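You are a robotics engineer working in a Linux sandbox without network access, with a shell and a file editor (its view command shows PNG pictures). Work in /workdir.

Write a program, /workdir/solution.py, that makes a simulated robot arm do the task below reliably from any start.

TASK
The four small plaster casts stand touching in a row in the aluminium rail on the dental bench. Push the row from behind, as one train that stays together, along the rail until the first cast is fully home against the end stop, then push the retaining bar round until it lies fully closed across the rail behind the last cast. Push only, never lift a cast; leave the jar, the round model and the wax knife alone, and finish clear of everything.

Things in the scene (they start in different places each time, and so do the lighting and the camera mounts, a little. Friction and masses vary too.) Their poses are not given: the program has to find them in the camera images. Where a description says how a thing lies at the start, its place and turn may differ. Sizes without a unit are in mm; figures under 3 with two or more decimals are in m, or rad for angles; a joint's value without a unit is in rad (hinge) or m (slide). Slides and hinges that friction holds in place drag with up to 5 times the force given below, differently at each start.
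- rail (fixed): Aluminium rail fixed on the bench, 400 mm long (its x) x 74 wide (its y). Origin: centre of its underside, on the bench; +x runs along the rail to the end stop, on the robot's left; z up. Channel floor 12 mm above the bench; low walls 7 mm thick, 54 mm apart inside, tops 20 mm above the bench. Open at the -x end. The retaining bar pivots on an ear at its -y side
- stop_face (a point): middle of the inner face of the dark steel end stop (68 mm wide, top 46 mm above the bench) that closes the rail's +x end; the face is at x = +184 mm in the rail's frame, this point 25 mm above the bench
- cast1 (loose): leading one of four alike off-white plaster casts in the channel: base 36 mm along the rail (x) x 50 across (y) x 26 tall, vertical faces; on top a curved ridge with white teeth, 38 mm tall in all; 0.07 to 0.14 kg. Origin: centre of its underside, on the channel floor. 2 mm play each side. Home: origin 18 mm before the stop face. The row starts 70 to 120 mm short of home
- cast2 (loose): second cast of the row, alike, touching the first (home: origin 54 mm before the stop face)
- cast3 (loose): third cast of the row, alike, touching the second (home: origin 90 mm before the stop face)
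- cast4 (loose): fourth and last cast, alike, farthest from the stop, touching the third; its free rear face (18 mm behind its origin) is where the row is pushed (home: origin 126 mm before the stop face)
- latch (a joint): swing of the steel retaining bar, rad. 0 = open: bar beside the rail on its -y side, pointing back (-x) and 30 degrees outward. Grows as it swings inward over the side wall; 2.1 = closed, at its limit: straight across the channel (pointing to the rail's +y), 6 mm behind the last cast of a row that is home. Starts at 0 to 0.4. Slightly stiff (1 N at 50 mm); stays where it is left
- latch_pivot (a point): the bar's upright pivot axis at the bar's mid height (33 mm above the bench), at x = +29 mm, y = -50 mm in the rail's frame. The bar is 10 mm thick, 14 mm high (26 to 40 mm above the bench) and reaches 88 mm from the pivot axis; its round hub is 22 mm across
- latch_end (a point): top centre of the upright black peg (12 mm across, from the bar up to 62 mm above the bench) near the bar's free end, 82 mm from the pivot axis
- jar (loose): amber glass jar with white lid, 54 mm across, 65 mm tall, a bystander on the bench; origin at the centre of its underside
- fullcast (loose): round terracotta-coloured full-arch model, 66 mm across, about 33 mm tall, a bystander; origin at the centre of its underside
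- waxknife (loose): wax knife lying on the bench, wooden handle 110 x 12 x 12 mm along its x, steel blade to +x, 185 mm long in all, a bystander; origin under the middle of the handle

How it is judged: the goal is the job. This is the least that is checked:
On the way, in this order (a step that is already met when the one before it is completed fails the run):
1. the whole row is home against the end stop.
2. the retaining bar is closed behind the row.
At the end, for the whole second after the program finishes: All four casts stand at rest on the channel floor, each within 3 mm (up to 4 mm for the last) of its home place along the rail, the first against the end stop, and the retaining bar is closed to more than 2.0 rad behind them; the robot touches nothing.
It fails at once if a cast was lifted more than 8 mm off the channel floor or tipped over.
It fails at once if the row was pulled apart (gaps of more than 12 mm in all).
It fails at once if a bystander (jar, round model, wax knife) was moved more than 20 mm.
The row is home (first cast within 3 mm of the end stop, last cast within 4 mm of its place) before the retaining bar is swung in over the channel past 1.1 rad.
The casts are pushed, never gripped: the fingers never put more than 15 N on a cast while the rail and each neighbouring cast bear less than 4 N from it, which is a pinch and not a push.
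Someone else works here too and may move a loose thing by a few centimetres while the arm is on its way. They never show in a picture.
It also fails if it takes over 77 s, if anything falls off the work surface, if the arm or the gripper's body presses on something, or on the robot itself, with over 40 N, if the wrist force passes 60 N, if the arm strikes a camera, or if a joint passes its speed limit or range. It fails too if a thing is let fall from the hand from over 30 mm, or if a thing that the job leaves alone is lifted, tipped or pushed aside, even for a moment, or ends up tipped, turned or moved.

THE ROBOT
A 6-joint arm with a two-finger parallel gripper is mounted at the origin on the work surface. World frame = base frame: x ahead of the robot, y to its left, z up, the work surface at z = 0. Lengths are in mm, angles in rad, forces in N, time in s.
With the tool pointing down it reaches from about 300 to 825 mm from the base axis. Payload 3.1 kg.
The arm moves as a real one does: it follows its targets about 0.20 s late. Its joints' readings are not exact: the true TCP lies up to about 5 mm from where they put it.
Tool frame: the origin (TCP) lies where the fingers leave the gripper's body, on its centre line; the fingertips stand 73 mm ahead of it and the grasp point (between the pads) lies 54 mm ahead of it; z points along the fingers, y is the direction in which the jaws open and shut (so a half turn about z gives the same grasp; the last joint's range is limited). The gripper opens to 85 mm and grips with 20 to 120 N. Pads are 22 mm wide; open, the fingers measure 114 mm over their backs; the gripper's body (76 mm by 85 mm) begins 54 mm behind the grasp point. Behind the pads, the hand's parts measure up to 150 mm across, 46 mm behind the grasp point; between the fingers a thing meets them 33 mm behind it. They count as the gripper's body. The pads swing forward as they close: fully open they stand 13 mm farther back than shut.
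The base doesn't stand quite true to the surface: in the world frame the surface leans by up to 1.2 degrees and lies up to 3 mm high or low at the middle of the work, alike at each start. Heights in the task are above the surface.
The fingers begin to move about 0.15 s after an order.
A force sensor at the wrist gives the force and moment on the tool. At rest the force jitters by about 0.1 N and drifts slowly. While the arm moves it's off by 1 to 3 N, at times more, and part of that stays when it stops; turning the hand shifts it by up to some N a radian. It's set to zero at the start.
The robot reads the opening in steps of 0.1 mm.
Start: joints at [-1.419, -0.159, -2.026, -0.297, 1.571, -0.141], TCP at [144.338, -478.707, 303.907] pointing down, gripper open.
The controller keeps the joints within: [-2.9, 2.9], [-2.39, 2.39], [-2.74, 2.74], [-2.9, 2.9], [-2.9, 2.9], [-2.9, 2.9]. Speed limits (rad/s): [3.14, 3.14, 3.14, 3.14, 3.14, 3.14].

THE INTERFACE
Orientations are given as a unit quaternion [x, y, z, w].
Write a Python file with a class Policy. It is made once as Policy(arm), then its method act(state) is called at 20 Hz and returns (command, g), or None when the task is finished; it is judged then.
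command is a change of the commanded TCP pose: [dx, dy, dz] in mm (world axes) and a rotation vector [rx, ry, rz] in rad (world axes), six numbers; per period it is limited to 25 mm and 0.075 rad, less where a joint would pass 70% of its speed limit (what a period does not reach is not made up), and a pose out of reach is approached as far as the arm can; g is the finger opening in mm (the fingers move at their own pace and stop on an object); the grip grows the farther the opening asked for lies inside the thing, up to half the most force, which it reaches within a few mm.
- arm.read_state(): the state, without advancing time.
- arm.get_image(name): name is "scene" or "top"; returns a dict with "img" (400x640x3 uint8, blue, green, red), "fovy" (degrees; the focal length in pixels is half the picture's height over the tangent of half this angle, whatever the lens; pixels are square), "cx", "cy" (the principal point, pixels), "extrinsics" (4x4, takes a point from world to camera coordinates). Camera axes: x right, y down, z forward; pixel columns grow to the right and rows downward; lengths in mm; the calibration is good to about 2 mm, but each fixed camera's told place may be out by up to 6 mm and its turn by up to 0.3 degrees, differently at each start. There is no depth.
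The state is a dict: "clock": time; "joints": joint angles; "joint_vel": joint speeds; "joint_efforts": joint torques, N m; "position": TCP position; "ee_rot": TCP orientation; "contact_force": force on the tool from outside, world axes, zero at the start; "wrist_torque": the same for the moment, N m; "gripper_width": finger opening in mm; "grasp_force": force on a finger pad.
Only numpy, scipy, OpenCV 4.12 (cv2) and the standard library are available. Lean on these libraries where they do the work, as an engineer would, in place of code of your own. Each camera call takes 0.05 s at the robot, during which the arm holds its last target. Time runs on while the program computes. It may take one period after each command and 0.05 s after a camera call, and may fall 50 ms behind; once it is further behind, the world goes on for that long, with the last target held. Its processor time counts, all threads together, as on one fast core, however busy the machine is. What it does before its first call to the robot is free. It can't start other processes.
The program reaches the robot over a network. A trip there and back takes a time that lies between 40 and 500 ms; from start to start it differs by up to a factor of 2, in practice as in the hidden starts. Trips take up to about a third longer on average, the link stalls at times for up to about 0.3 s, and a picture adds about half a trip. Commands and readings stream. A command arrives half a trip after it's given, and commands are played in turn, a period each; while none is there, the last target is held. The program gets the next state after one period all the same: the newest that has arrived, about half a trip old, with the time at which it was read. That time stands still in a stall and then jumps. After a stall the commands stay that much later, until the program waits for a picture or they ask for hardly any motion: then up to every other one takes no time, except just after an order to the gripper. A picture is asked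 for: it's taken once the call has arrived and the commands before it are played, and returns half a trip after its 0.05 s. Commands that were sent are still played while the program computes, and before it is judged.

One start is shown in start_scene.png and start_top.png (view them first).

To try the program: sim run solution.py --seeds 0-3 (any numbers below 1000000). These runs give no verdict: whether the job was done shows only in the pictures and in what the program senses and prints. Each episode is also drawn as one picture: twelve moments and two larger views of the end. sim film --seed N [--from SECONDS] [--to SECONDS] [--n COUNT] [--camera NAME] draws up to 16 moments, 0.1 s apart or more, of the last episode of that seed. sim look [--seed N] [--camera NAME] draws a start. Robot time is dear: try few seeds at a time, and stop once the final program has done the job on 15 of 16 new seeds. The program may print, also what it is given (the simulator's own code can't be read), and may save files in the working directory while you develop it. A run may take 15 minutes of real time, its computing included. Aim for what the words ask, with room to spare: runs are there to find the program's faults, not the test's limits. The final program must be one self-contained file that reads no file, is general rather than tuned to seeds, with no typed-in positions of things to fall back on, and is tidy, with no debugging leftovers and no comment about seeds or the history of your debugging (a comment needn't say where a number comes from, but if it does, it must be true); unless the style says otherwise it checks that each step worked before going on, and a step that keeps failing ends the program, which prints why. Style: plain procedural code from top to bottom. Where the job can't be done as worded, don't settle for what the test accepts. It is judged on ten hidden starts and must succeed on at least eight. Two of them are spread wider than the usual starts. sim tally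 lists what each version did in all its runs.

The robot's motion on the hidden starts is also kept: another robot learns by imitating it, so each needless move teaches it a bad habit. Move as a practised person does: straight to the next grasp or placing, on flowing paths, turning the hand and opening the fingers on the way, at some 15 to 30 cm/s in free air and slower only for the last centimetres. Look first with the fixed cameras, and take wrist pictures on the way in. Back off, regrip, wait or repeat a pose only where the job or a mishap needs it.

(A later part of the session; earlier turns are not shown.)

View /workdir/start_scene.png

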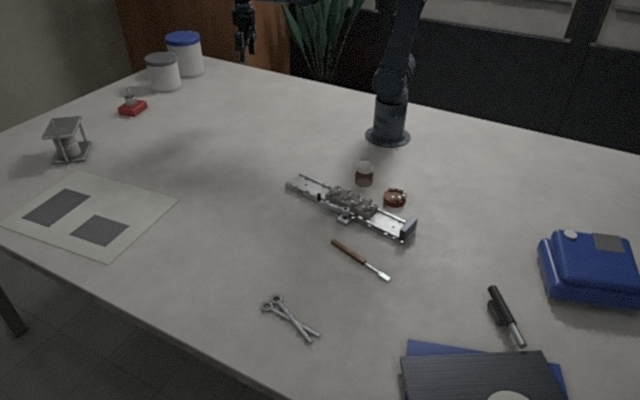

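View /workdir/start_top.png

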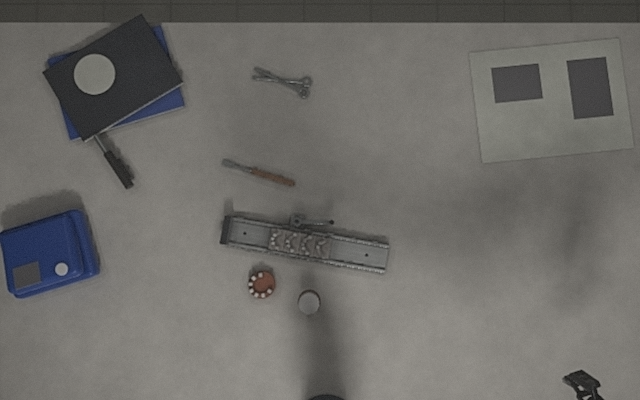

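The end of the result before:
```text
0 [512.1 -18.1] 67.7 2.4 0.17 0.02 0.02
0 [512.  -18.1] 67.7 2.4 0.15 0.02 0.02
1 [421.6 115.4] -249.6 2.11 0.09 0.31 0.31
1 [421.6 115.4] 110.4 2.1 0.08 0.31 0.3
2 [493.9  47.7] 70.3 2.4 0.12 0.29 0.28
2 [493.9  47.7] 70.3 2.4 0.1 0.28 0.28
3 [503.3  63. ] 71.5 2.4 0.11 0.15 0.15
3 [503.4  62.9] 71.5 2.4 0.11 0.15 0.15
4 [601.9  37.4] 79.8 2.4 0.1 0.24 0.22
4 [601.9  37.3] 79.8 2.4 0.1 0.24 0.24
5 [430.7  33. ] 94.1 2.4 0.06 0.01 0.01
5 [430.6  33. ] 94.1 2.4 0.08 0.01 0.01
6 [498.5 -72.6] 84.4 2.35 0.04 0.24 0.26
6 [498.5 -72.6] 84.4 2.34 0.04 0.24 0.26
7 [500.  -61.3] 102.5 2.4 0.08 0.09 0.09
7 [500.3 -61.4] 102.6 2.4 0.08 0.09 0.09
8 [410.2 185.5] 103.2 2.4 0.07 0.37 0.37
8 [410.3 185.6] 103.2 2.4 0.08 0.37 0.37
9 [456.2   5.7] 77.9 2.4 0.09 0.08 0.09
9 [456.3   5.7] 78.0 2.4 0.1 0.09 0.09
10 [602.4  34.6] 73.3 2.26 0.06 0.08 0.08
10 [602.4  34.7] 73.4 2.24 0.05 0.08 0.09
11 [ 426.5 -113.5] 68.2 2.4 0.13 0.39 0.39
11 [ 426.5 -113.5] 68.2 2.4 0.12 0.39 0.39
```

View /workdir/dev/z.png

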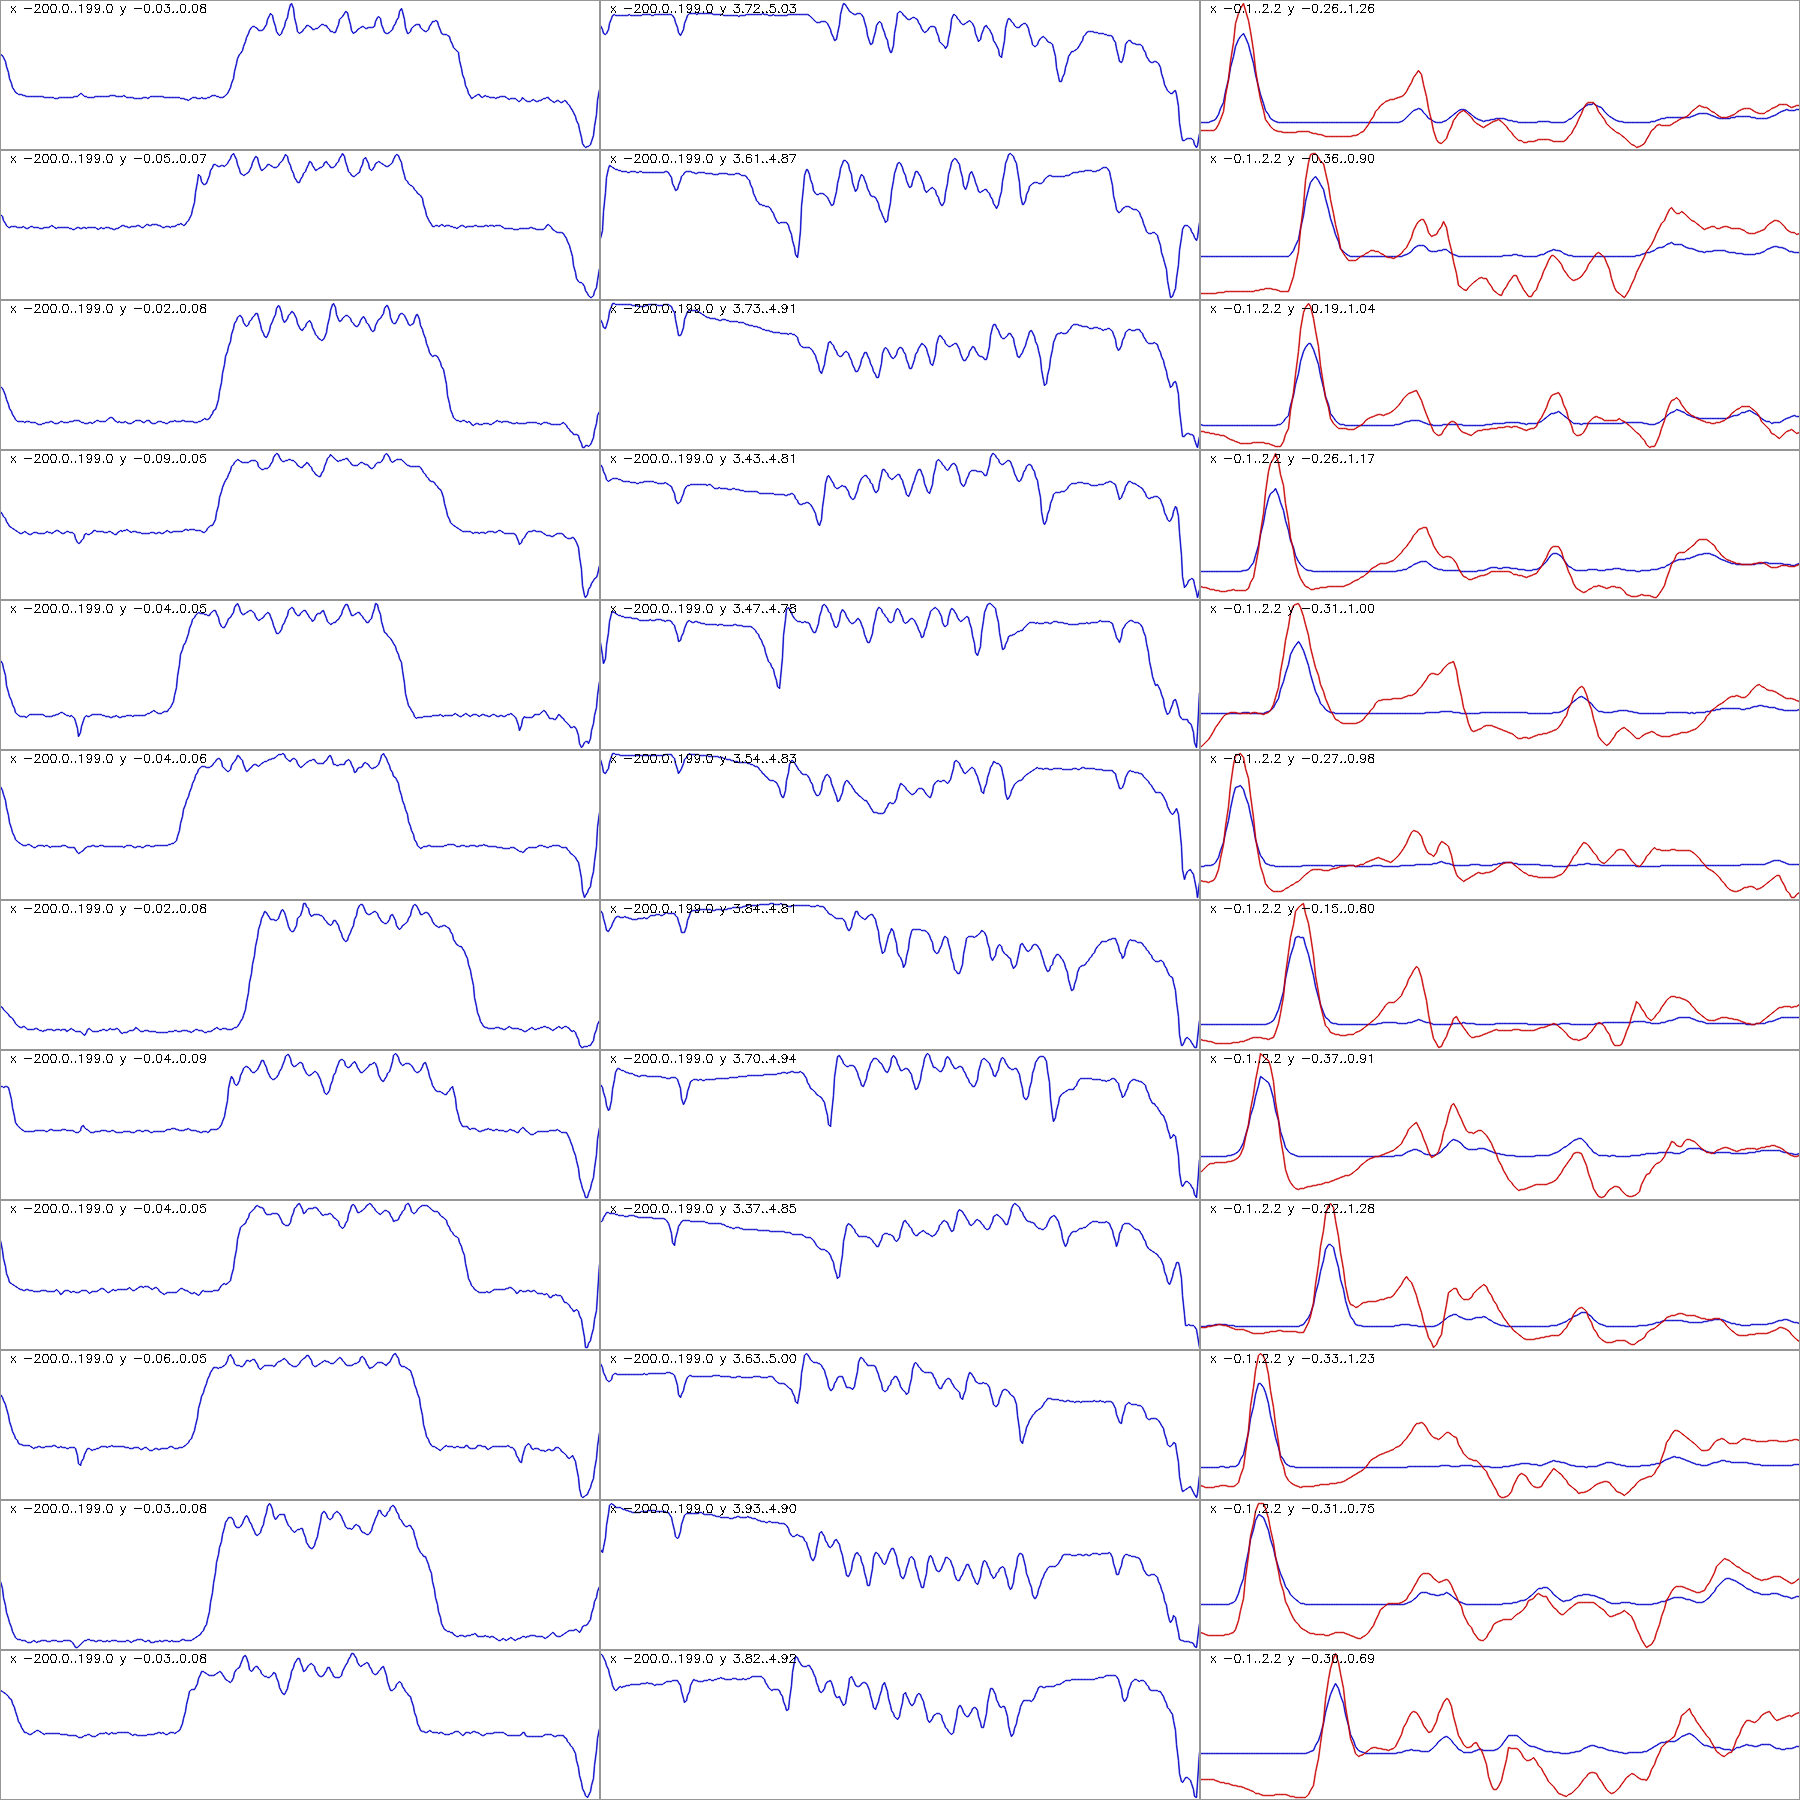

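```bash
cd /workdir; cat > dev/probe_tail.py <<'E'

from scipy.spatial.transform import Rotation as Rot
import pickle
class Policy:
    def __init__(s, arm):
        s.arm=arm; s.log=[]; s.pics={}; s.tag=''
        s.st=arm.read_state(); s.gen=s.run()
    def act(s, st):
        s.st=st
        r=next(s.gen,None)
        s.log.append((s.tag,st,s.p.copy()))
        if r is None:
            pickle.dump((s.rail,s.log,s.pics),open('/workdir/dev/pr_%d_%d.pkl'%(s.rail[0],s.rail[1]),'wb'))
        return r
    def go(s,loc,T,R=None):
        p0=s.p.copy();p1=to_world(s.rail,loc)+[0,0,73];n=int(T*20)
        rv=np.zeros(3) if R is None else (R*Rot.from_quat(s.st['ee_rot']).inv()).as_rotvec()
        u0=0
        for k in range(1,n+1):
            t=k/n;u=t**3*(10-15*t+6*t*t)
            q=p0+(p1-p0)*u;d=q-s.p;s.p=q
            yield np.r_[d,rv*(u-u0)],0.
            u0=u
    def wait(s,n):
        for _ in range(n): yield np.zeros(6),0.
    def guard(s,v,thr,N):
        f0=s.st['contact_force'].copy();u=v/np.linalg.norm(v)
        for _ in range(N):
            if -(s.st['contact_force']-f0)@u>thr: break
            s.p=s.p+v/20; yield np.r_[v/20,0,0,0],0.
    def snap(s,k): s.pics[k]=(s.st,s.arm.get_image('top'),s.arm.get_image('scene'))
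    def run(s):
        s.p=s.st['position'].copy()
        shot=s.arm.get_image('top');s.rail,_=find_rail(shot);rail=s.rail;print(rail)
        ex=np.array([np.cos(rail[2]),np.sin(rail[2]),0])
        R=Rot.from_matrix(np.c_[-ex,np.cross([0,0,-1],-ex),[0,0,-1]])
        s.tag='go';yield from s.go([-175,0,70],3,R);yield from s.wait(10)
        for x in (-175,-115):
            s.tag='go';yield from s.go([x,0,24],1);yield from s.wait(10)
            s.tag='touch%d'%x
            yield from s.guard(np.array([0,0,-6.]),4,90);yield from s.wait(10)
            s.tag='go';yield from s.go([x,0,28],.5)
        yield from s.go([-115,0,80],.8);yield from s.wait(8);s.snap('hover')
        yield from s.go([-115,0,27],.8)
        s.tag='push';yield from s.go([12,0,27],2.5);
        s.tag='seat';yield from s.guard(ex*8,8,100);yield from s.wait(15);s.snap('home')
        s.tag='go';yield from s.go([5,0,27],.5);yield from s.go([0,0,80],.7);yield from s.go([40,-110,80],1);yield from s.go([40,-110,14],1);yield from s.wait(10);s.snap('side')
        s.tag='touchB';yield from s.guard(np.array([0,0,-6.]),4,90);yield from s.wait(10)
        s.tag='go';yield from s.go([40,-110,80],1)
E
cat dev/vis.py dev/probe_tail.py > dev/probe.py; sim run dev/probe.py --seeds 0-2; ls dev pics
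```

```text
seed 0: ran (36.63 s)
  peaks (forces smoothed over 0.04 s; joint_speed as a share of its limit): {'wrist_N': 48.13, 'joint_speed': 0.31}
  printed:
    [512.0501398  -18.09243997   1.18178206]
seed 1: ran (34.63 s)
  peaks (forces smoothed over 0.04 s; joint_speed as a share of its limit): {'wrist_N': 55.23, 'joint_speed': 0.27}
  printed:
    [421.62746968 115.39457163  -4.35636704]
seed 2: stopped at 9.45 s: the force at the wrist passed 60 N (9.45 s)
  peaks (forces smoothed over 0.04 s; joint_speed as a share of its limit): {'wrist_N': 60.07, 'joint_speed': 0.33}
  printed:
    [503.34495384  62.96060453   1.24783248]
seed 0 drawn, picture: /workdir/pics/film_15_0.png
seed 1 drawn, picture: /workdir/pics/film_15_1.png
seed 2 drawn, picture: /workdir/pics/film_15_2.png
3 run
dev:
all_scene.png
all_top.png
crop.py
g0.pkl
g1.pkl
g10.pkl
g11.pkl
g2.pkl
g3.pkl
g4.pkl
g5.pkl
g6.pkl
g7.pkl
g8.pkl
g9.pkl
grab.py
p1.py
p2.py
pr_421_115.pkl
pr_512_-18.pkl
probe.py
probe_tail.py
util.py
vis.py
z.png

pics:
film_15_0.png
film_15_1.png
film_15_2.png
look_1.png
```

```bash
cd /workdir; cat > dev/a1.py <<'E'
import pickle,sys,numpy as np,cv2
np.set_printoptions(precision=1,suppress=True,linewidth=200)
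rail,log,pics=pickle.load(open(sys.argv[1],'rb'))
c,s=np.cos(rail[2]),np.sin(rail[2]);R=np.array([[c,s,0],[-s,c,0],[0,0,1]]);o=np.r_[rail[:2],73]
for i,(tag,st,p) in enumerate(log):
    f=R@st['contact_force']
    if i%8==0 or np.linalg.norm(f)>4 and tag!='go' and i%2==0: print(i,tag,round(st['clock'],2),R@(p-o),R@(st['position']-o),f,round(st['gripper_width'],1))
cv2.imwrite('/workdir/dev/z.png',np.vstack([np.hstack([cv2.resize(q['img'][80:340,160:500],None,fx=2.5,fy=2.5,interpolation=cv2.INTER_CUBIC) for q in v[1:]]) for v in pics.values()]))
E
python3 dev/a1.py dev/pr_512_-18.pkl
```

View /workdir/dev/z.png

View /workdir/pics/film_15_0.png

```text
0 go 0.0 [-563.9  165.3  229.1] [-563.9  165.3  229.1] [0. 0. 0.] 85.4
8 go 0.57 [-553.5  160.9  224.9] [-563.9  165.3  229.4] [-0.   0.1 -0.2] 74.4
16 go 0.97 [-508.8  141.9  206.6] [-556.4  161.7  228.2] [-0.6  0.4 -0.3] 13.5
24 go 1.39 [-429.1  108.   174. ] [-510.8  142.2  208.8] [ 0.3 -0.2 -0.2] 0.0
32 go 1.79 [-333.2   67.3  134.8] [-433.3  108.2  177.1] [-0.1 -0.5 -0.5] 0.0
40 go 2.2 [-247.3   30.7   99.6] [-337.    66.3  140.3] [-0.8 -1.9  0. ] 0.0
48 go 2.59 [-192.9    7.6   77.3] [-249.1   31.   104.8] [-1.2 -3.   0.1] 0.0
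56 go 2.99 [-175.5    0.2   70.2] [-193.5   10.9   79.9] [-1.  -4.3 -0.1] 0.0
64 go 3.4 [-175.    0.   70.] [-177.3    1.3   72.4] [-0.7 -4.2  0. ] 0.0
72 go 3.8 [-175.     0.    68.8] [-176.8    0.3   71.8] [-0.6 -4.2 -0.1] 0.0
80 go 4.2 [-175.     0.    42.7] [-176.9   -0.6   70.2] [-0.6 -4.4  0.3] 0.0
88 go 4.59 [-175.     0.    24.1] [-176.9   -0.8   45.5] [-0.4 -4.6 -0.5] 0.0
96 go 4.99 [-175.    0.   24.] [-176.8    0.1   26.9] [-0.5 -4.5 -0.1] 0.0
100 touch-175 5.18 [-175.     0.    23.7] [-176.8    0.1   26.1] [-0.7 -4.4 -0. ] 0.0
102 touch-175 5.3 [-175.     0.    23.1] [-176.8    0.1   25.9] [-0.5 -4.4 -0. ] 0.0
104 touch-175 5.4 [-175.     0.    22.5] [-176.8    0.2   25.9] [-0.5 -4.2 -0. ] 0.0
106 touch-175 5.49 [-175.     0.    21.9] [-176.8    0.2   25.8] [-0.6 -4.4  0.2] 0.0
108 touch-175 5.59 [-175.     0.    21.3] [-176.8    0.2   25.4] [-0.6 -4.1  0.1] 0.0
110 touch-175 5.69 [-175.     0.    20.7] [-176.8    0.2   24.8] [-0.6 -4.4  0.2] 0.0
112 touch-175 5.77 [-175.     0.    20.1] [-176.8    0.2   24.4] [-0.6 -4.5  0. ] 0.0
114 touch-175 5.88 [-175.     0.    19.5] [-176.8    0.2   23.7] [-0.6 -4.5  0.2] 0.0
116 touch-175 5.99 [-175.     0.    18.9] [-176.8    0.2   23.1] [-0.3 -4.4  0. ] 0.0
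118 touch-175 6.1 [-175.     0.    18.3] [-176.8    0.2   22.4] [-0.3 -4.3  0.1] 0.0
120 touch-175 6.2 [-175.     0.    17.7] [-176.8    0.2   21.8] [-0.5 -4.4  0.1] 0.0
122 touch-175 6.3 [-175.     0.    17.1] [-176.8    0.2   21.2] [-0.7 -4.3  0. ] 0.0
124 touch-175 6.39 [-175.     0.    16.5] [-176.8    0.2   20.7] [-0.6 -4.4  0. ] 0.0
126 touch-175 6.49 [-175.     0.    15.9] [-176.8    0.2   20.1] [-0.5 -4.2 -0.1] 0.0
128 touch-175 6.58 [-175.     0.    15.3] [-176.8    0.2   19.6] [-0.6 -4.2  0. ] 0.0
130 touch-175 6.69 [-175.     0.    14.7] [-176.8    0.2   18.9] [-0.4 -4.5  0.2] 0.0
132 touch-175 6.78 [-175.     0.    14.1] [-176.8    0.2   18.3] [-0.5 -4.2  0. ] 0.0
134 touch-175 6.89 [-175.     0.    13.5] [-176.8    0.2   17.7] [-0.5 -4.3  0.3] 0.0
136 touch-175 6.97 [-175.     0.    12.9] [-176.8    0.2   17.2] [-0.5 -4.3  0.1] 0.0
138 touch-175 7.1 [-175.     0.    12.3] [-176.8    0.2   16.4] [-0.4 -4.3  0.2] 0.0
140 touch-175 7.17 [-175.     0.    11.7] [-176.8    0.2   16. ] [-0.4 -4.2  0.1] 0.0
142 touch-175 7.29 [-175.     0.    11.1] [-176.8    0.2   15.3] [-0.5 -4.2 -0.1] 0.0
144 touch-175 7.38 [-175.     0.    10.5] [-176.8    0.2   14.7] [-0.6 -4.4  0.1] 0.0
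146 touch-175 7.49 [-175.     0.     9.9] [-176.8    0.2   14.1] [-0.5 -4.4  0.1] 0.0
148 touch-175 7.59 [-175.     0.     9.3] [-176.8    0.2   13.5] [-0.5 -4.4 -0. ] 0.0
150 touch-175 7.68 [-175.     0.     8.7] [-176.8    0.2   12.9] [-0.5 -4.3  0.1] 0.0
152 touch-175 7.8 [-175.     0.     8.1] [-176.8    0.2   12.2] [-0.3 -4.4  0. ] 0.0
154 touch-175 7.88 [-175.     0.     7.5] [-176.8    0.2   11.7] [-0.5 -4.4  0.2] 0.0
156 touch-175 7.98 [-175.     0.     6.9] [-176.8    0.2   11.1] [-0.6 -4.3  0. ] 0.0
158 touch-175 8.09 [-175.     0.     6.3] [-176.8    0.2   10.5] [-0.4 -4.3  0.2] 0.0
160 touch-175 8.2 [-175.     0.     5.7] [-176.8    0.2    9.8] [-0.5 -4.3  0.1] 0.0
162 touch-175 8.29 [-175.     0.     5.1] [-176.8    0.2    9.3] [-0.5 -4.5  0. ] 0.0
164 touch-175 8.38 [-175.     0.     4.5] [-176.8    0.2    8.8] [-0.7 -4.4  0. ] 0.0
166 touch-175 8.49 [-175.     0.     3.9] [-176.8    0.2    8.1] [-0.5 -4.4  0.2] 0.0
168 touch-175 8.57 [-175.     0.     3.3] [-176.8    0.2    7.6] [-0.6 -4.4 -0. ] 0.0
170 touch-175 8.68 [-175.     0.     2.7] [-176.8    0.2    6.9] [-0.6 -4.4 -0.1] 0.0
172 touch-175 8.8 [-175.     0.     2.1] [-176.8    0.2    6.2] [-0.5 -4.4  0. ] 0.0
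174 touch-175 8.89 [-175.     0.     1.5] [-176.8    0.2    5.7] [-0.6 -4.3  0.1] 0.0
176 touch-175 8.97 [-175.     0.     0.9] [-176.8    0.2    5.2] [-0.8 -4.4  0.2] 0.0
178 touch-175 9.09 [-175.     0.     0.9] [-176.8    0.1    4.9] [-0.   4.1 11.1] 0.0
180 touch-175 9.18 [-175.     0.     0.9] [-176.7    0.1    4.9] [ 1.1 11.5 20.1] 0.0
182 touch-175 9.28 [-175.     0.     0.9] [-176.7    0.1    4.8] [ 2.2 19.3 29.7] 0.0
184 touch-175 9.4 [-175.     0.     0.9] [-176.7    0.1    4.8] [ 2.9 24.1 35.5] 0.0
186 touch-175 9.45 [-175.     0.     0.9] [-176.7    0.1    4.8] [ 3.1 24.9 36.3] 0.0
192 go 9.78 [-175.     0.    19.4] [-176.6    0.1    4.8] [ 2.9 25.1 36.7] 0.0
200 go 10.2 [-171.5    0.    27.8] [-176.3    2.1   19. ] [-0.2 -4.1 -0.1] 0.0
208 go 10.59 [-134.     0.    25.3] [-172.4    0.8   28.6] [-0.9 -4.4  0.1] 0.0
216 go 10.99 [-115.    0.   24.] [-136.7    0.4   27.9] [-0.6 -4.3 -0.4] 0.0
224 go 11.39 [-115.    0.   24.] [-117.5    0.3   25.8] [-0.7 -4.3 -0. ] 0.0
228 touch-115 11.57 [-115.     0.    23.4] [-116.9    0.2   25.7] [-0.6 -4.3 -0. ] 0.0
230 touch-115 11.68 [-115.     0.    22.8] [-116.8    0.2   25.7] [-0.8 -4.3 -0. ] 0.0
232 touch-115 11.79 [-115.     0.    22.2] [-116.7    0.2   25.7] [-0.6 -4.4 -0.1] 0.0
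234 touch-115 11.89 [-115.     0.    21.6] [-116.7    0.2   25.6] [-0.7 -4.6 -0.1] 0.0
236 touch-115 12.0 [-115.    0.   21.] [-116.7    0.1   25.1] [-0.7 -4.5 -0.1] 0.0
238 touch-115 12.09 [-115.     0.    20.4] [-116.7    0.1   24.7] [-0.5 -4.5 -0. ] 0.0
240 touch-115 12.2 [-115.     0.    19.8] [-116.7   -0.    24.1] [-0.6 -4.5  0.1] 0.0
242 touch-115 12.29 [-115.     0.    19.2] [-116.7   -0.1   23.6] [-0.5 -4.2 -0. ] 0.0
244 touch-115 12.4 [-115.     0.    18.6] [-116.7   -0.2   23.1] [-0.5 -4.1  0. ] 0.0
246 touch-115 12.5 [-115.    0.   18.] [-116.7   -0.2   22.5] [-0.4 -4.4  0.1] 0.0
248 touch-115 12.6 [-115.     0.    17.4] [-116.7   -0.3   22. ] [-0.3 -4.5  0.2] 0.0
250 touch-115 12.69 [-115.     0.    16.8] [-116.8   -0.4   21.5] [-0.6 -4.3  0. ] 0.0
252 touch-115 12.79 [-115.     0.    16.2] [-116.8   -0.4   20.9] [-0.4 -4.3  0.1] 0.0
254 touch-115 12.89 [-115.     0.    15.6] [-116.8   -0.5   20.4] [-0.6 -4.3  0.1] 0.0
256 touch-115 13.0 [-115.    0.   15.] [-116.8   -0.6   19.8] [-0.6 -4.5  0.1] 0.0
258 touch-115 13.08 [-115.     0.    14.4] [-116.8   -0.6   19.3] [-0.4 -4.6  0.2] 0.0
260 touch-115 13.18 [-115.     0.    13.8] [-116.8   -0.7   18.8] [-0.5 -4.4  0.2] 0.0
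262 touch-115 13.3 [-115.     0.    13.2] [-116.8   -0.8   18.1] [-0.7 -4.5 -0.1] 0.0
264 touch-115 13.38 [-115.     0.    12.6] [-116.8   -0.7   17.6] [-0.6 -4.6  0.2] 0.0
266 touch-115 13.46 [-115.    0.   12.] [-116.8   -0.2   16.7] [-0.5 -4.1  0.2] 0.0
268 touch-115 13.59 [-115.     0.    11.4] [-116.8    0.    15.8] [-0.5 -4.4 -0.1] 0.0
270 touch-115 13.69 [-115.     0.    10.8] [-116.8    0.1   15.1] [-0.4 -4.4  0.1] 0.0
272 touch-115 13.79 [-115.     0.    10.2] [-116.8    0.2   14.4] [-0.8 -4.4  0.1] 0.0
274 touch-115 13.89 [-115.     0.     9.6] [-116.8    0.2   13.8] [-0.5 -4.3  0. ] 0.0
276 touch-115 13.99 [-115.    0.    9.] [-116.8    0.2   13.2] [-0.5 -4.2  0.4] 0.0
278 touch-115 14.09 [-115.     0.     8.4] [-116.8    0.2   12.6] [-0.5 -4.2  0.2] 0.0
280 touch-115 14.19 [-115.     0.     7.8] [-116.8    0.2   12. ] [-0.5 -4.3  0.1] 0.0
282 touch-115 14.3 [-115.     0.     7.2] [-116.8    0.2   11.3] [-0.4 -4.3  0.1] 0.0
284 touch-115 14.4 [-115.     0.     6.6] [-116.8    0.2   10.7] [-0.7 -4.5  0. ] 0.0
286 touch-115 14.49 [-115.    0.    6.] [-116.8    0.2   10.2] [-0.5 -4.4  0.1] 0.0
288 touch-115 14.6 [-115.     0.     5.4] [-116.8    0.2    9.5] [-0.5 -4.3  0.1] 0.0
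290 touch-115 14.69 [-115.     0.     4.8] [-116.8    0.2    9. ] [-0.5 -4.4  0. ] 0.0
292 touch-115 14.78 [-115.     0.     4.2] [-116.8    0.2    8.4] [-0.5 -4.3  0.2] 0.0
294 touch-115 14.89 [-115.     0.     3.6] [-116.8    0.2    7.8] [-0.7 -4.4  0.1] 0.0
296 touch-115 15.0 [-115.    0.    3.] [-116.8    0.2    7.1] [-0.6 -4.3  0. ] 0.0
298 touch-115 15.07 [-115.     0.     2.4] [-116.8    0.2    6.7] [-0.5 -4.3  0.2] 0.0
300 touch-115 15.19 [-115.     0.     1.8] [-116.8    0.2    6. ] [-0.4 -4.4  0.2] 0.0
302 touch-115 15.29 [-115.     0.     1.5] [-116.8    0.2    5.7] [-0.8  1.   7.2] 0.0
304 touch-115 15.39 [-115.     0.     1.5] [-116.8    0.1    5.6] [-1.   8.9 16.9] 0.0
306 touch-115 15.47 [-115.     0.     1.5] [-116.8    0.1    5.5] [-0.9 15.9 25.1] 0.0
308 touch-115 15.6 [-115.     0.     1.5] [-116.7    0.1    5.5] [-0.9 23.3 34.3] 0.0
310 touch-115 15.7 [-115.     0.     1.5] [-116.7    0.2    5.5] [-0.6 25.1 36.3] 0.0
312 go 15.8 [-115.     0.     1.7] [-116.6    0.2    5.5] [-0.6 25.8 37. ] 0.0
320 go 16.18 [-115.     0.    27.8] [-116.6    0.2    5.5] [-0.3 18.  26.8] 0.0
328 go 16.58 [-115.    0.   48.] [-116.5    2.1   24.8] [-0.7 -4.2 -0.1] 0.0
336 go 16.99 [-115.     0.    79.9] [-116.3    0.6   45.9] [-0.7 -4.6 -0.2] 0.0
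344 go 17.4 [-115.    0.   80.] [-116.3    0.3   79.1] [-0.7 -4.2  0. ] 0.0
352 go 18.32 [-115.     0.    59.6] [-116.8    0.2   81.7] [-0.6 -4.5 -0.1] 0.0
360 go 18.72 [-115.     0.    27.1] [-116.8   -1.7   67.9] [-0.3 -4.5  0.7] 0.0
364 push 18.91 [-114.7    0.    27. ] [-116.8   -1.1   48.1] [-0.4 -4.6 -0. ] 0.0
366 push 19.02 [-113.9    0.    27. ] [-116.8   -0.8   38.6] [-0.9 -4.6 -0.5] 0.0
368 push 19.12 [-112.2    0.    27. ] [-116.8   -0.4   32.9] [-0.9 -4.2  0. ] 0.0
370 push 19.19 [-109.4    0.    27. ] [-116.8   -0.3   31.2] [-0.5 -4.   0.1] 0.0
372 push 19.28 [-105.5    0.    27. ] [-116.8   -0.2   30. ] [-0.6 -4.2 -0. ] 0.0
374 push 19.42 [-100.5    0.    27. ] [-116.8   -0.2   29.3] [-0.6 -4.3  0.1] 0.0
376 push 19.52 [-94.3   0.   27. ] [-115.4    0.1   28.9] [-0.7 -4.5  0.3] 0.0
378 push 19.62 [-87.1   0.   27. ] [-112.1    0.6   28.4] [-0.4 -4.3  0. ] 0.0
380 push 19.71 [-79.   0.  27.] [-108.7    1.3   27.8] [-0.9 -4.3  0.1] 0.0
384 push 19.93 [-61.   0.  27.] [-96.4   1.5  27.8] [-1.  -4.2  0.3] 0.0
386 push 20.02 [-51.5   0.   27. ] [-89.2   0.6  28.7] [-0.9 -4.4 -0.1] 0.0
388 push 20.08 [-42.   0.  27.] [-84.7   0.3  28.9] [-0.8 -4.5 -0.5] 0.0
390 push 20.2 [-32.8   0.   27. ] [-74.9   0.3  28.8] [-1.  -4.3  0.3] 0.0
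392 push 20.31 [-24.   0.  27.] [-65.2   0.2  28.8] [-0.3 -4.4 -0.2] 0.0
394 push 20.39 [-15.9   0.   27. ] [-57.5   0.2  28.8] [-0.4 -4.3  0.2] 0.0
396 push 20.5 [-8.7  0.  27. ] [-49.5  -0.3  28.8] [-4.3 -4.4  0.2] 0.0
398 push 20.61 [-2.5  0.  27. ] [-42.6  -1.3  28.8] [-2.5 -4.8  0.3] 0.0
400 push 20.72 [ 2.5  0.  27. ] [-31.   -0.9  28.9] [-2.3 -4.3  0.3] 0.0
402 push 20.81 [ 6.4  0.  27. ] [-22.8  -0.7  29. ] [-3.1 -4.2  1.4] -0.0
404 push 20.92 [ 9.2  0.  27. ] [-13.7  -0.4  29. ] [-2.9 -4.3  1.3] -0.0
406 push 21.01 [10.9  0.  27. ] [-7.3 -0.2 29. ] [-2.6 -4.1  2.1] -0.0
408 push 21.11 [11.7  0.  27. ] [-1.6 -0.1 29.1] [-2.4 -5.   2.9] -0.0
410 push 21.23 [12.  0. 27.] [ 3.4  0.1 28.9] [-2.7 -5.   2.5] -0.0
412 seat 21.28 [12.4  0.  27. ] [ 5.3  0.1 28.9] [-2.4 -4.3  2.7] -0.0
414 seat 21.42 [13.2  0.  27. ] [ 8.2  0.2 28.8] [-2.6 -4.4  2.8] -0.0
416 seat 21.52 [14.  0. 27.] [ 9.4  0.2 28.8] [-2.7 -4.2  2.6] -0.0
418 seat 21.62 [14.8  0.  27. ] [ 9.9  0.2 28.8] [-2.8 -4.6  2.4] -0.0
420 seat 21.72 [15.6  0.  27. ] [10.5  0.2 28.8] [-2.9 -4.5  2.6] -0.0
422 seat 21.82 [16.4  0.  27. ] [11.2  0.2 28.8] [-2.7 -4.6  2.7] -0.0
424 seat 21.92 [17.2  0.  27. ] [12.   0.2 28.8] [-2.9 -4.4  3.1] -0.0
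426 seat 22.02 [18.  0. 27.] [12.9  0.2 28.8] [-2.8 -4.4  2.6] -0.0
428 seat 22.12 [18.8  0.  27. ] [13.8  0.3 28.7] [-3.  -4.5  2.6] -0.0
430 seat 22.15 [19.6  0.  27. ] [14.   0.3 28.7] [-2.9 -4.4  2.4] -0.0
432 seat 22.15 [20.4  0.  27. ] [14.   0.3 28.7] [-2.9 -4.4  2.4] -0.0
434 seat 22.4 [21.2  0.  27. ] [16.   0.3 28.7] [-2.7 -4.3  2.5] -0.0
436 seat 22.52 [22.  0. 27.] [16.5  0.3 28.7] [-2.8 -4.4  2.6] -0.0
438 seat 22.6 [22.8  0.  27. ] [16.9  0.3 28.7] [-2.9 -4.2  2.7] -0.0
440 seat 22.72 [23.6  0.  27. ] [17.6  0.2 28.7] [-3.  -4.5  2.6] -0.0
442 seat 22.82 [24.4  0.  27. ] [18.4  0.2 28.8] [-2.6 -4.5  2.5] -0.0
444 seat 22.92 [25.2  0.  27. ] [19.2  0.2 28.8] [-2.8 -4.4  2.8] -0.0
446 seat 23.01 [26.  0. 27.] [19.9  0.2 28.8] [-2.9 -4.2  2.8] -0.0
448 seat 23.12 [26.8  0.  27. ] [20.8  0.2 28.8] [-2.9 -4.4  2.7] -0.0
450 seat 23.21 [27.6  0.  27. ] [21.5  0.2 28.8] [-2.9 -4.3  2.8] -0.0
452 seat 23.31 [28.4  0.  27. ] [22.3  0.2 28.8] [-2.9 -4.2  2.8] -0.0
454 seat 23.43 [29.2  0.  27. ] [23.2  0.3 28.7] [-2.8 -4.6  2.5] -0.0
456 seat 23.51 [30.  0. 27.] [23.9  0.3 28.7] [-2.7 -4.3  2.6] -0.0
458 seat 23.61 [30.8  0.  27. ] [24.7  0.3 28.7] [-2.7 -4.4  2.6] -0.0
460 seat 23.71 [31.6  0.  27. ] [24.9  0.2 28.7] [-7.  -2.7  4.6] 0.0
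462 seat 23.78 [32.4  0.  27. ] [25.   0.1 28.6] [-8.9 -1.8  6.1] 0.0
464 seat 23.92 [32.8  0.  27. ] [25.3 -0.  28.6] [-11.7  -0.5   7.6] 0.0
466 seat 24.02 [32.8  0.  27. ] [25.4 -0.2 28.6] [-13.5   0.3   8.4] 0.0
468 seat 24.06 [32.8  0.  27. ] [25.5 -0.3 28.6] [-14.4   0.4   8.6] 0.0
470 seat 24.06 [32.8  0.  27. ] [25.5 -0.3 28.6] [-14.4   0.4   8.6] 0.0
472 seat 24.32 [32.8  0.  27. ] [25.8 -0.8 28.6] [-19.2   1.3  10.8] 0.0
474 seat 24.42 [32.8  0.  27. ] [25.9 -0.9 28.6] [-20.1   1.4  11.2] 0.0
476 seat 24.5 [32.8  0.  27. ] [25.9 -0.9 28.6] [-20.4   1.5  11.2] 0.0
478 seat 24.62 [32.8  0.  27. ] [25.9 -1.  28.6] [-20.3   1.6  11.3] 0.0
480 go 25.25 [31.2  0.  27. ] [25.9 -1.  28.5] [-20.5   1.7  11.4] 0.0
488 go 25.65 [ 5. -0. 27.] [25.6 -1.2 28.6] [-14.    0.4   9.1] 0.0
496 go 26.07 [ 1.8 -0.  60.5] [ 7.9  1.1 28. ] [-0.8 -4.3  0.4] 0.0
504 go 26.48 [ 0.3 -0.9 80. ] [ 1.   2.2 47.8] [-0.7 -4.5 -0.1] 0.0
512 go 26.86 [ 20. -55.  80.] [-1.5  1.3 78.6] [-0.8 -3.7  0.1] 0.0
520 go 27.27 [  39.7 -109.1   80. ] [  8.  -34.5  84.2] [-0.8 -4.5 -0.3] 0.0
528 go 27.67 [  40.  -110.    69.2] [ 29.1 -94.   84. ] [-0.3 -4.3 -0.2] 0.0
536 go 28.06 [  40.  -110.    24.8] [  37.  -108.8   77.1] [-0.7 -4.3  0.2] 0.0
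544 go 28.42 [  40. -110.   14.] [  38.5 -111.1   46. ] [-1.  -3.6  0.5] 0.0
552 go 28.87 [  40. -110.   14.] [  38.3 -109.9   17.1] [-0.5 -4.1  0. ] 0.0
554 touchB 29.48 [  40.  -110.    13.4] [  38.3 -109.8   15.8] [-0.5 -4.4  0.2] 0.0
556 touchB 29.59 [  40.  -110.    12.8] [  38.3 -109.8   15.8] [-0.5 -4.3  0.1] 0.0
558 touchB 29.69 [  40.  -110.    12.2] [  38.3 -109.8   15.8] [-0.5 -4.4  0.1] 0.0
560 touchB 29.77 [  40.  -110.    11.6] [  38.2 -109.7   15.4] [-0.4 -4.1  0.1] 0.0
562 touchB 29.92 [  40. -110.   11.] [  38.3 -109.8   15. ] [-0.3 -4.3  0. ] 0.0
564 touchB 30.01 [  40.  -110.    10.4] [  38.3 -109.9   14.5] [-0.4 -4.4  0.1] 0.0
566 touchB 30.08 [  40.  -110.     9.8] [  38.3 -109.9   14.1] [-0.5 -4.4  0.1] 0.0
568 touchB 30.15 [  40.  -110.     9.2] [  38.3 -109.9   13.7] [-0.6 -4.3  0.3] 0.0
570 touchB 30.15 [  40.  -110.     8.6] [  38.3 -109.9   13.7] [-0.6 -4.3  0.3] 0.0
572 touchB 30.41 [  40. -110.    8.] [  38.2 -109.5   11.9] [-0.5 -4.5 -0.1] 0.0
574 touchB 30.52 [  40.  -110.     7.4] [  38.2 -109.6   11.8] [-0.5 -4.5  0.2] 0.0
576 touchB 30.59 [  40.  -110.     6.8] [  38.2 -109.6   11.5] [-0.4 -4.5  0.1] 0.0
578 touchB 30.71 [  40.  -110.     6.2] [  38.2 -109.6   10.9] [-0.5 -4.3  0.2] 0.0
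580 touchB 30.81 [  40.  -110.     5.6] [  38.2 -109.7   10.4] [-0.5 -4.3  0.3] 0.0
582 touchB 30.91 [  40. -110.    5.] [  38.2 -109.7    9.8] [-0.6 -4.3  0.3] 0.0
584 touchB 31.01 [  40.  -110.     4.4] [  38.1 -109.7    9.3] [-0.4 -4.3  0.2] 0.0
586 touchB 31.12 [  40.  -110.     3.8] [  38.2 -109.7    8.6] [-0.6 -4.4  0.1] 0.0
588 touchB 31.21 [  40.  -110.     3.2] [  38.2 -109.7    8.1] [-0.4 -4.4  0.2] 0.0
590 touchB 31.32 [  40.  -110.     2.6] [  38.2 -109.8    7.5] [-0.4 -4.5  0.1] 0.0
592 touchB 31.38 [  40. -110.    2.] [  38.2 -109.8    7.1] [-0.4 -4.4  0.1] 0.0
594 touchB 31.51 [  40.  -110.     1.4] [  38.2 -109.8    6.4] [-0.4 -4.2  0.3] 0.0
596 touchB 31.6 [  40.  -110.     0.8] [  38.2 -109.8    5.8] [-0.6 -4.4  0.2] 0.0
598 touchB 31.69 [  40.  -110.     0.2] [  38.2 -109.8    5.3] [-0.3 -4.2  0.2] 0.0
600 touchB 31.81 [  40.  -110.    -0.4] [  38.2 -109.8    4.6] [-0.4 -4.3  0.3] 0.0
602 touchB 31.82 [  40. -110.   -1.] [  38.2 -109.8    4.5] [-0.3 -4.5  0.3] 0.0
604 touchB 32.01 [  40.  -110.    -1.6] [  38.2 -109.9    3.4] [-0.4 -4.2  0.3] 0.0
606 touchB 32.1 [  40.  -110.    -2.2] [  38.2 -109.9    2.9] [-0.4 -4.4  0.1] 0.0
608 touchB 32.2 [  40.  -110.    -2.8] [  38.2 -109.9    2.3] [-0.5 -4.4  0.2] 0.0
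610 touchB 32.32 [  40.  -110.    -3.4] [  38.2 -109.9    1.7] [-0.5 -4.5  0. ] 0.0
612 touchB 32.41 [  40. -110.   -4.] [  38.2 -109.9    1.1] [-0.3 -4.3  0.3] 0.0
614 touchB 32.51 [  40.  -110.    -4.6] [  38.2 -109.9    0.5] [-0.3 -4.3  0.1] 0.0
616 touchB 32.6 [  40.  -110.    -5.2] [  38.2 -109.9   -0. ] [-0.6 -4.4  0.3] 0.0
618 touchB 32.71 [  40.  -110.    -5.8] [  38.2 -109.9   -0.7] [-0.5 -4.4  0.2] 0.0
620 touchB 32.81 [  40.  -110.    -6.4] [  38.2 -109.9   -1.3] [-0.5 -4.3  0.3] 0.0
622 touchB 32.91 [  40. -110.   -7.] [  38.2 -109.9   -1.9] [-0.5 -4.3  0.2] 0.0
624 touchB 33.01 [  40.  -110.    -7.6] [  38.2 -109.9   -2.5] [-0.6 -4.2  0.3] 0.0
626 touchB 33.1 [  40.  -110.    -8.2] [  38.1 -109.7   -3.1] [-0.3 -4.2  0.5] 0.0
628 touchB 33.21 [  40.  -110.    -8.8] [  38.1 -109.5   -4. ] [-0.2 -4.6  0.2] 0.0
630 touchB 33.31 [  40.  -110.    -9.4] [  38.1 -109.5   -4.6] [-0.3 -4.4  0.1] 0.0
632 touchB 33.41 [  40. -110.  -10.] [  38.1 -109.5   -5.2] [-0.4 -4.5  0.2] 0.0
634 touchB 33.51 [  40.  -110.   -10.6] [  38.1 -109.5   -5.8] [-0.7 -3.3  2.3] 0.0
636 touchB 33.59 [  40.  -110.   -10.6] [  38.1 -109.6   -5.9] [-2.2  1.2  6.7] 0.0
638 touchB 33.68 [  40.  -110.   -10.6] [  38.2 -109.7   -5.9] [-3.7  6.8 12.6] 0.0
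640 touchB 33.81 [  40.  -110.   -10.6] [  38.2 -109.7   -6. ] [-5.6 14.4 20. ] 0.0
642 touchB 33.9 [  40.  -110.   -10.6] [  38.2 -109.7   -6. ] [-7.2 20.5 25.9] 0.0
644 touchB 34.02 [  40.  -110.   -10.6] [  38.2 -109.7   -6.1] [-8.6 26.1 30.8] 0.0
648 go 34.2 [  40.  -110.    -5.4] [  38.4 -110.2   -6. ] [-4.7 12.3 18.9] 0.0
656 go 34.62 [  40.  -110.    51.2] [  38.  -109.1   -5.1] [-0.6 -4.  -0.8] 0.0
664 go 35.01 [  40. -110.   80.] [  37.7 -107.4   32.7] [-0.4 -4.5 -0.9] 0.0
```

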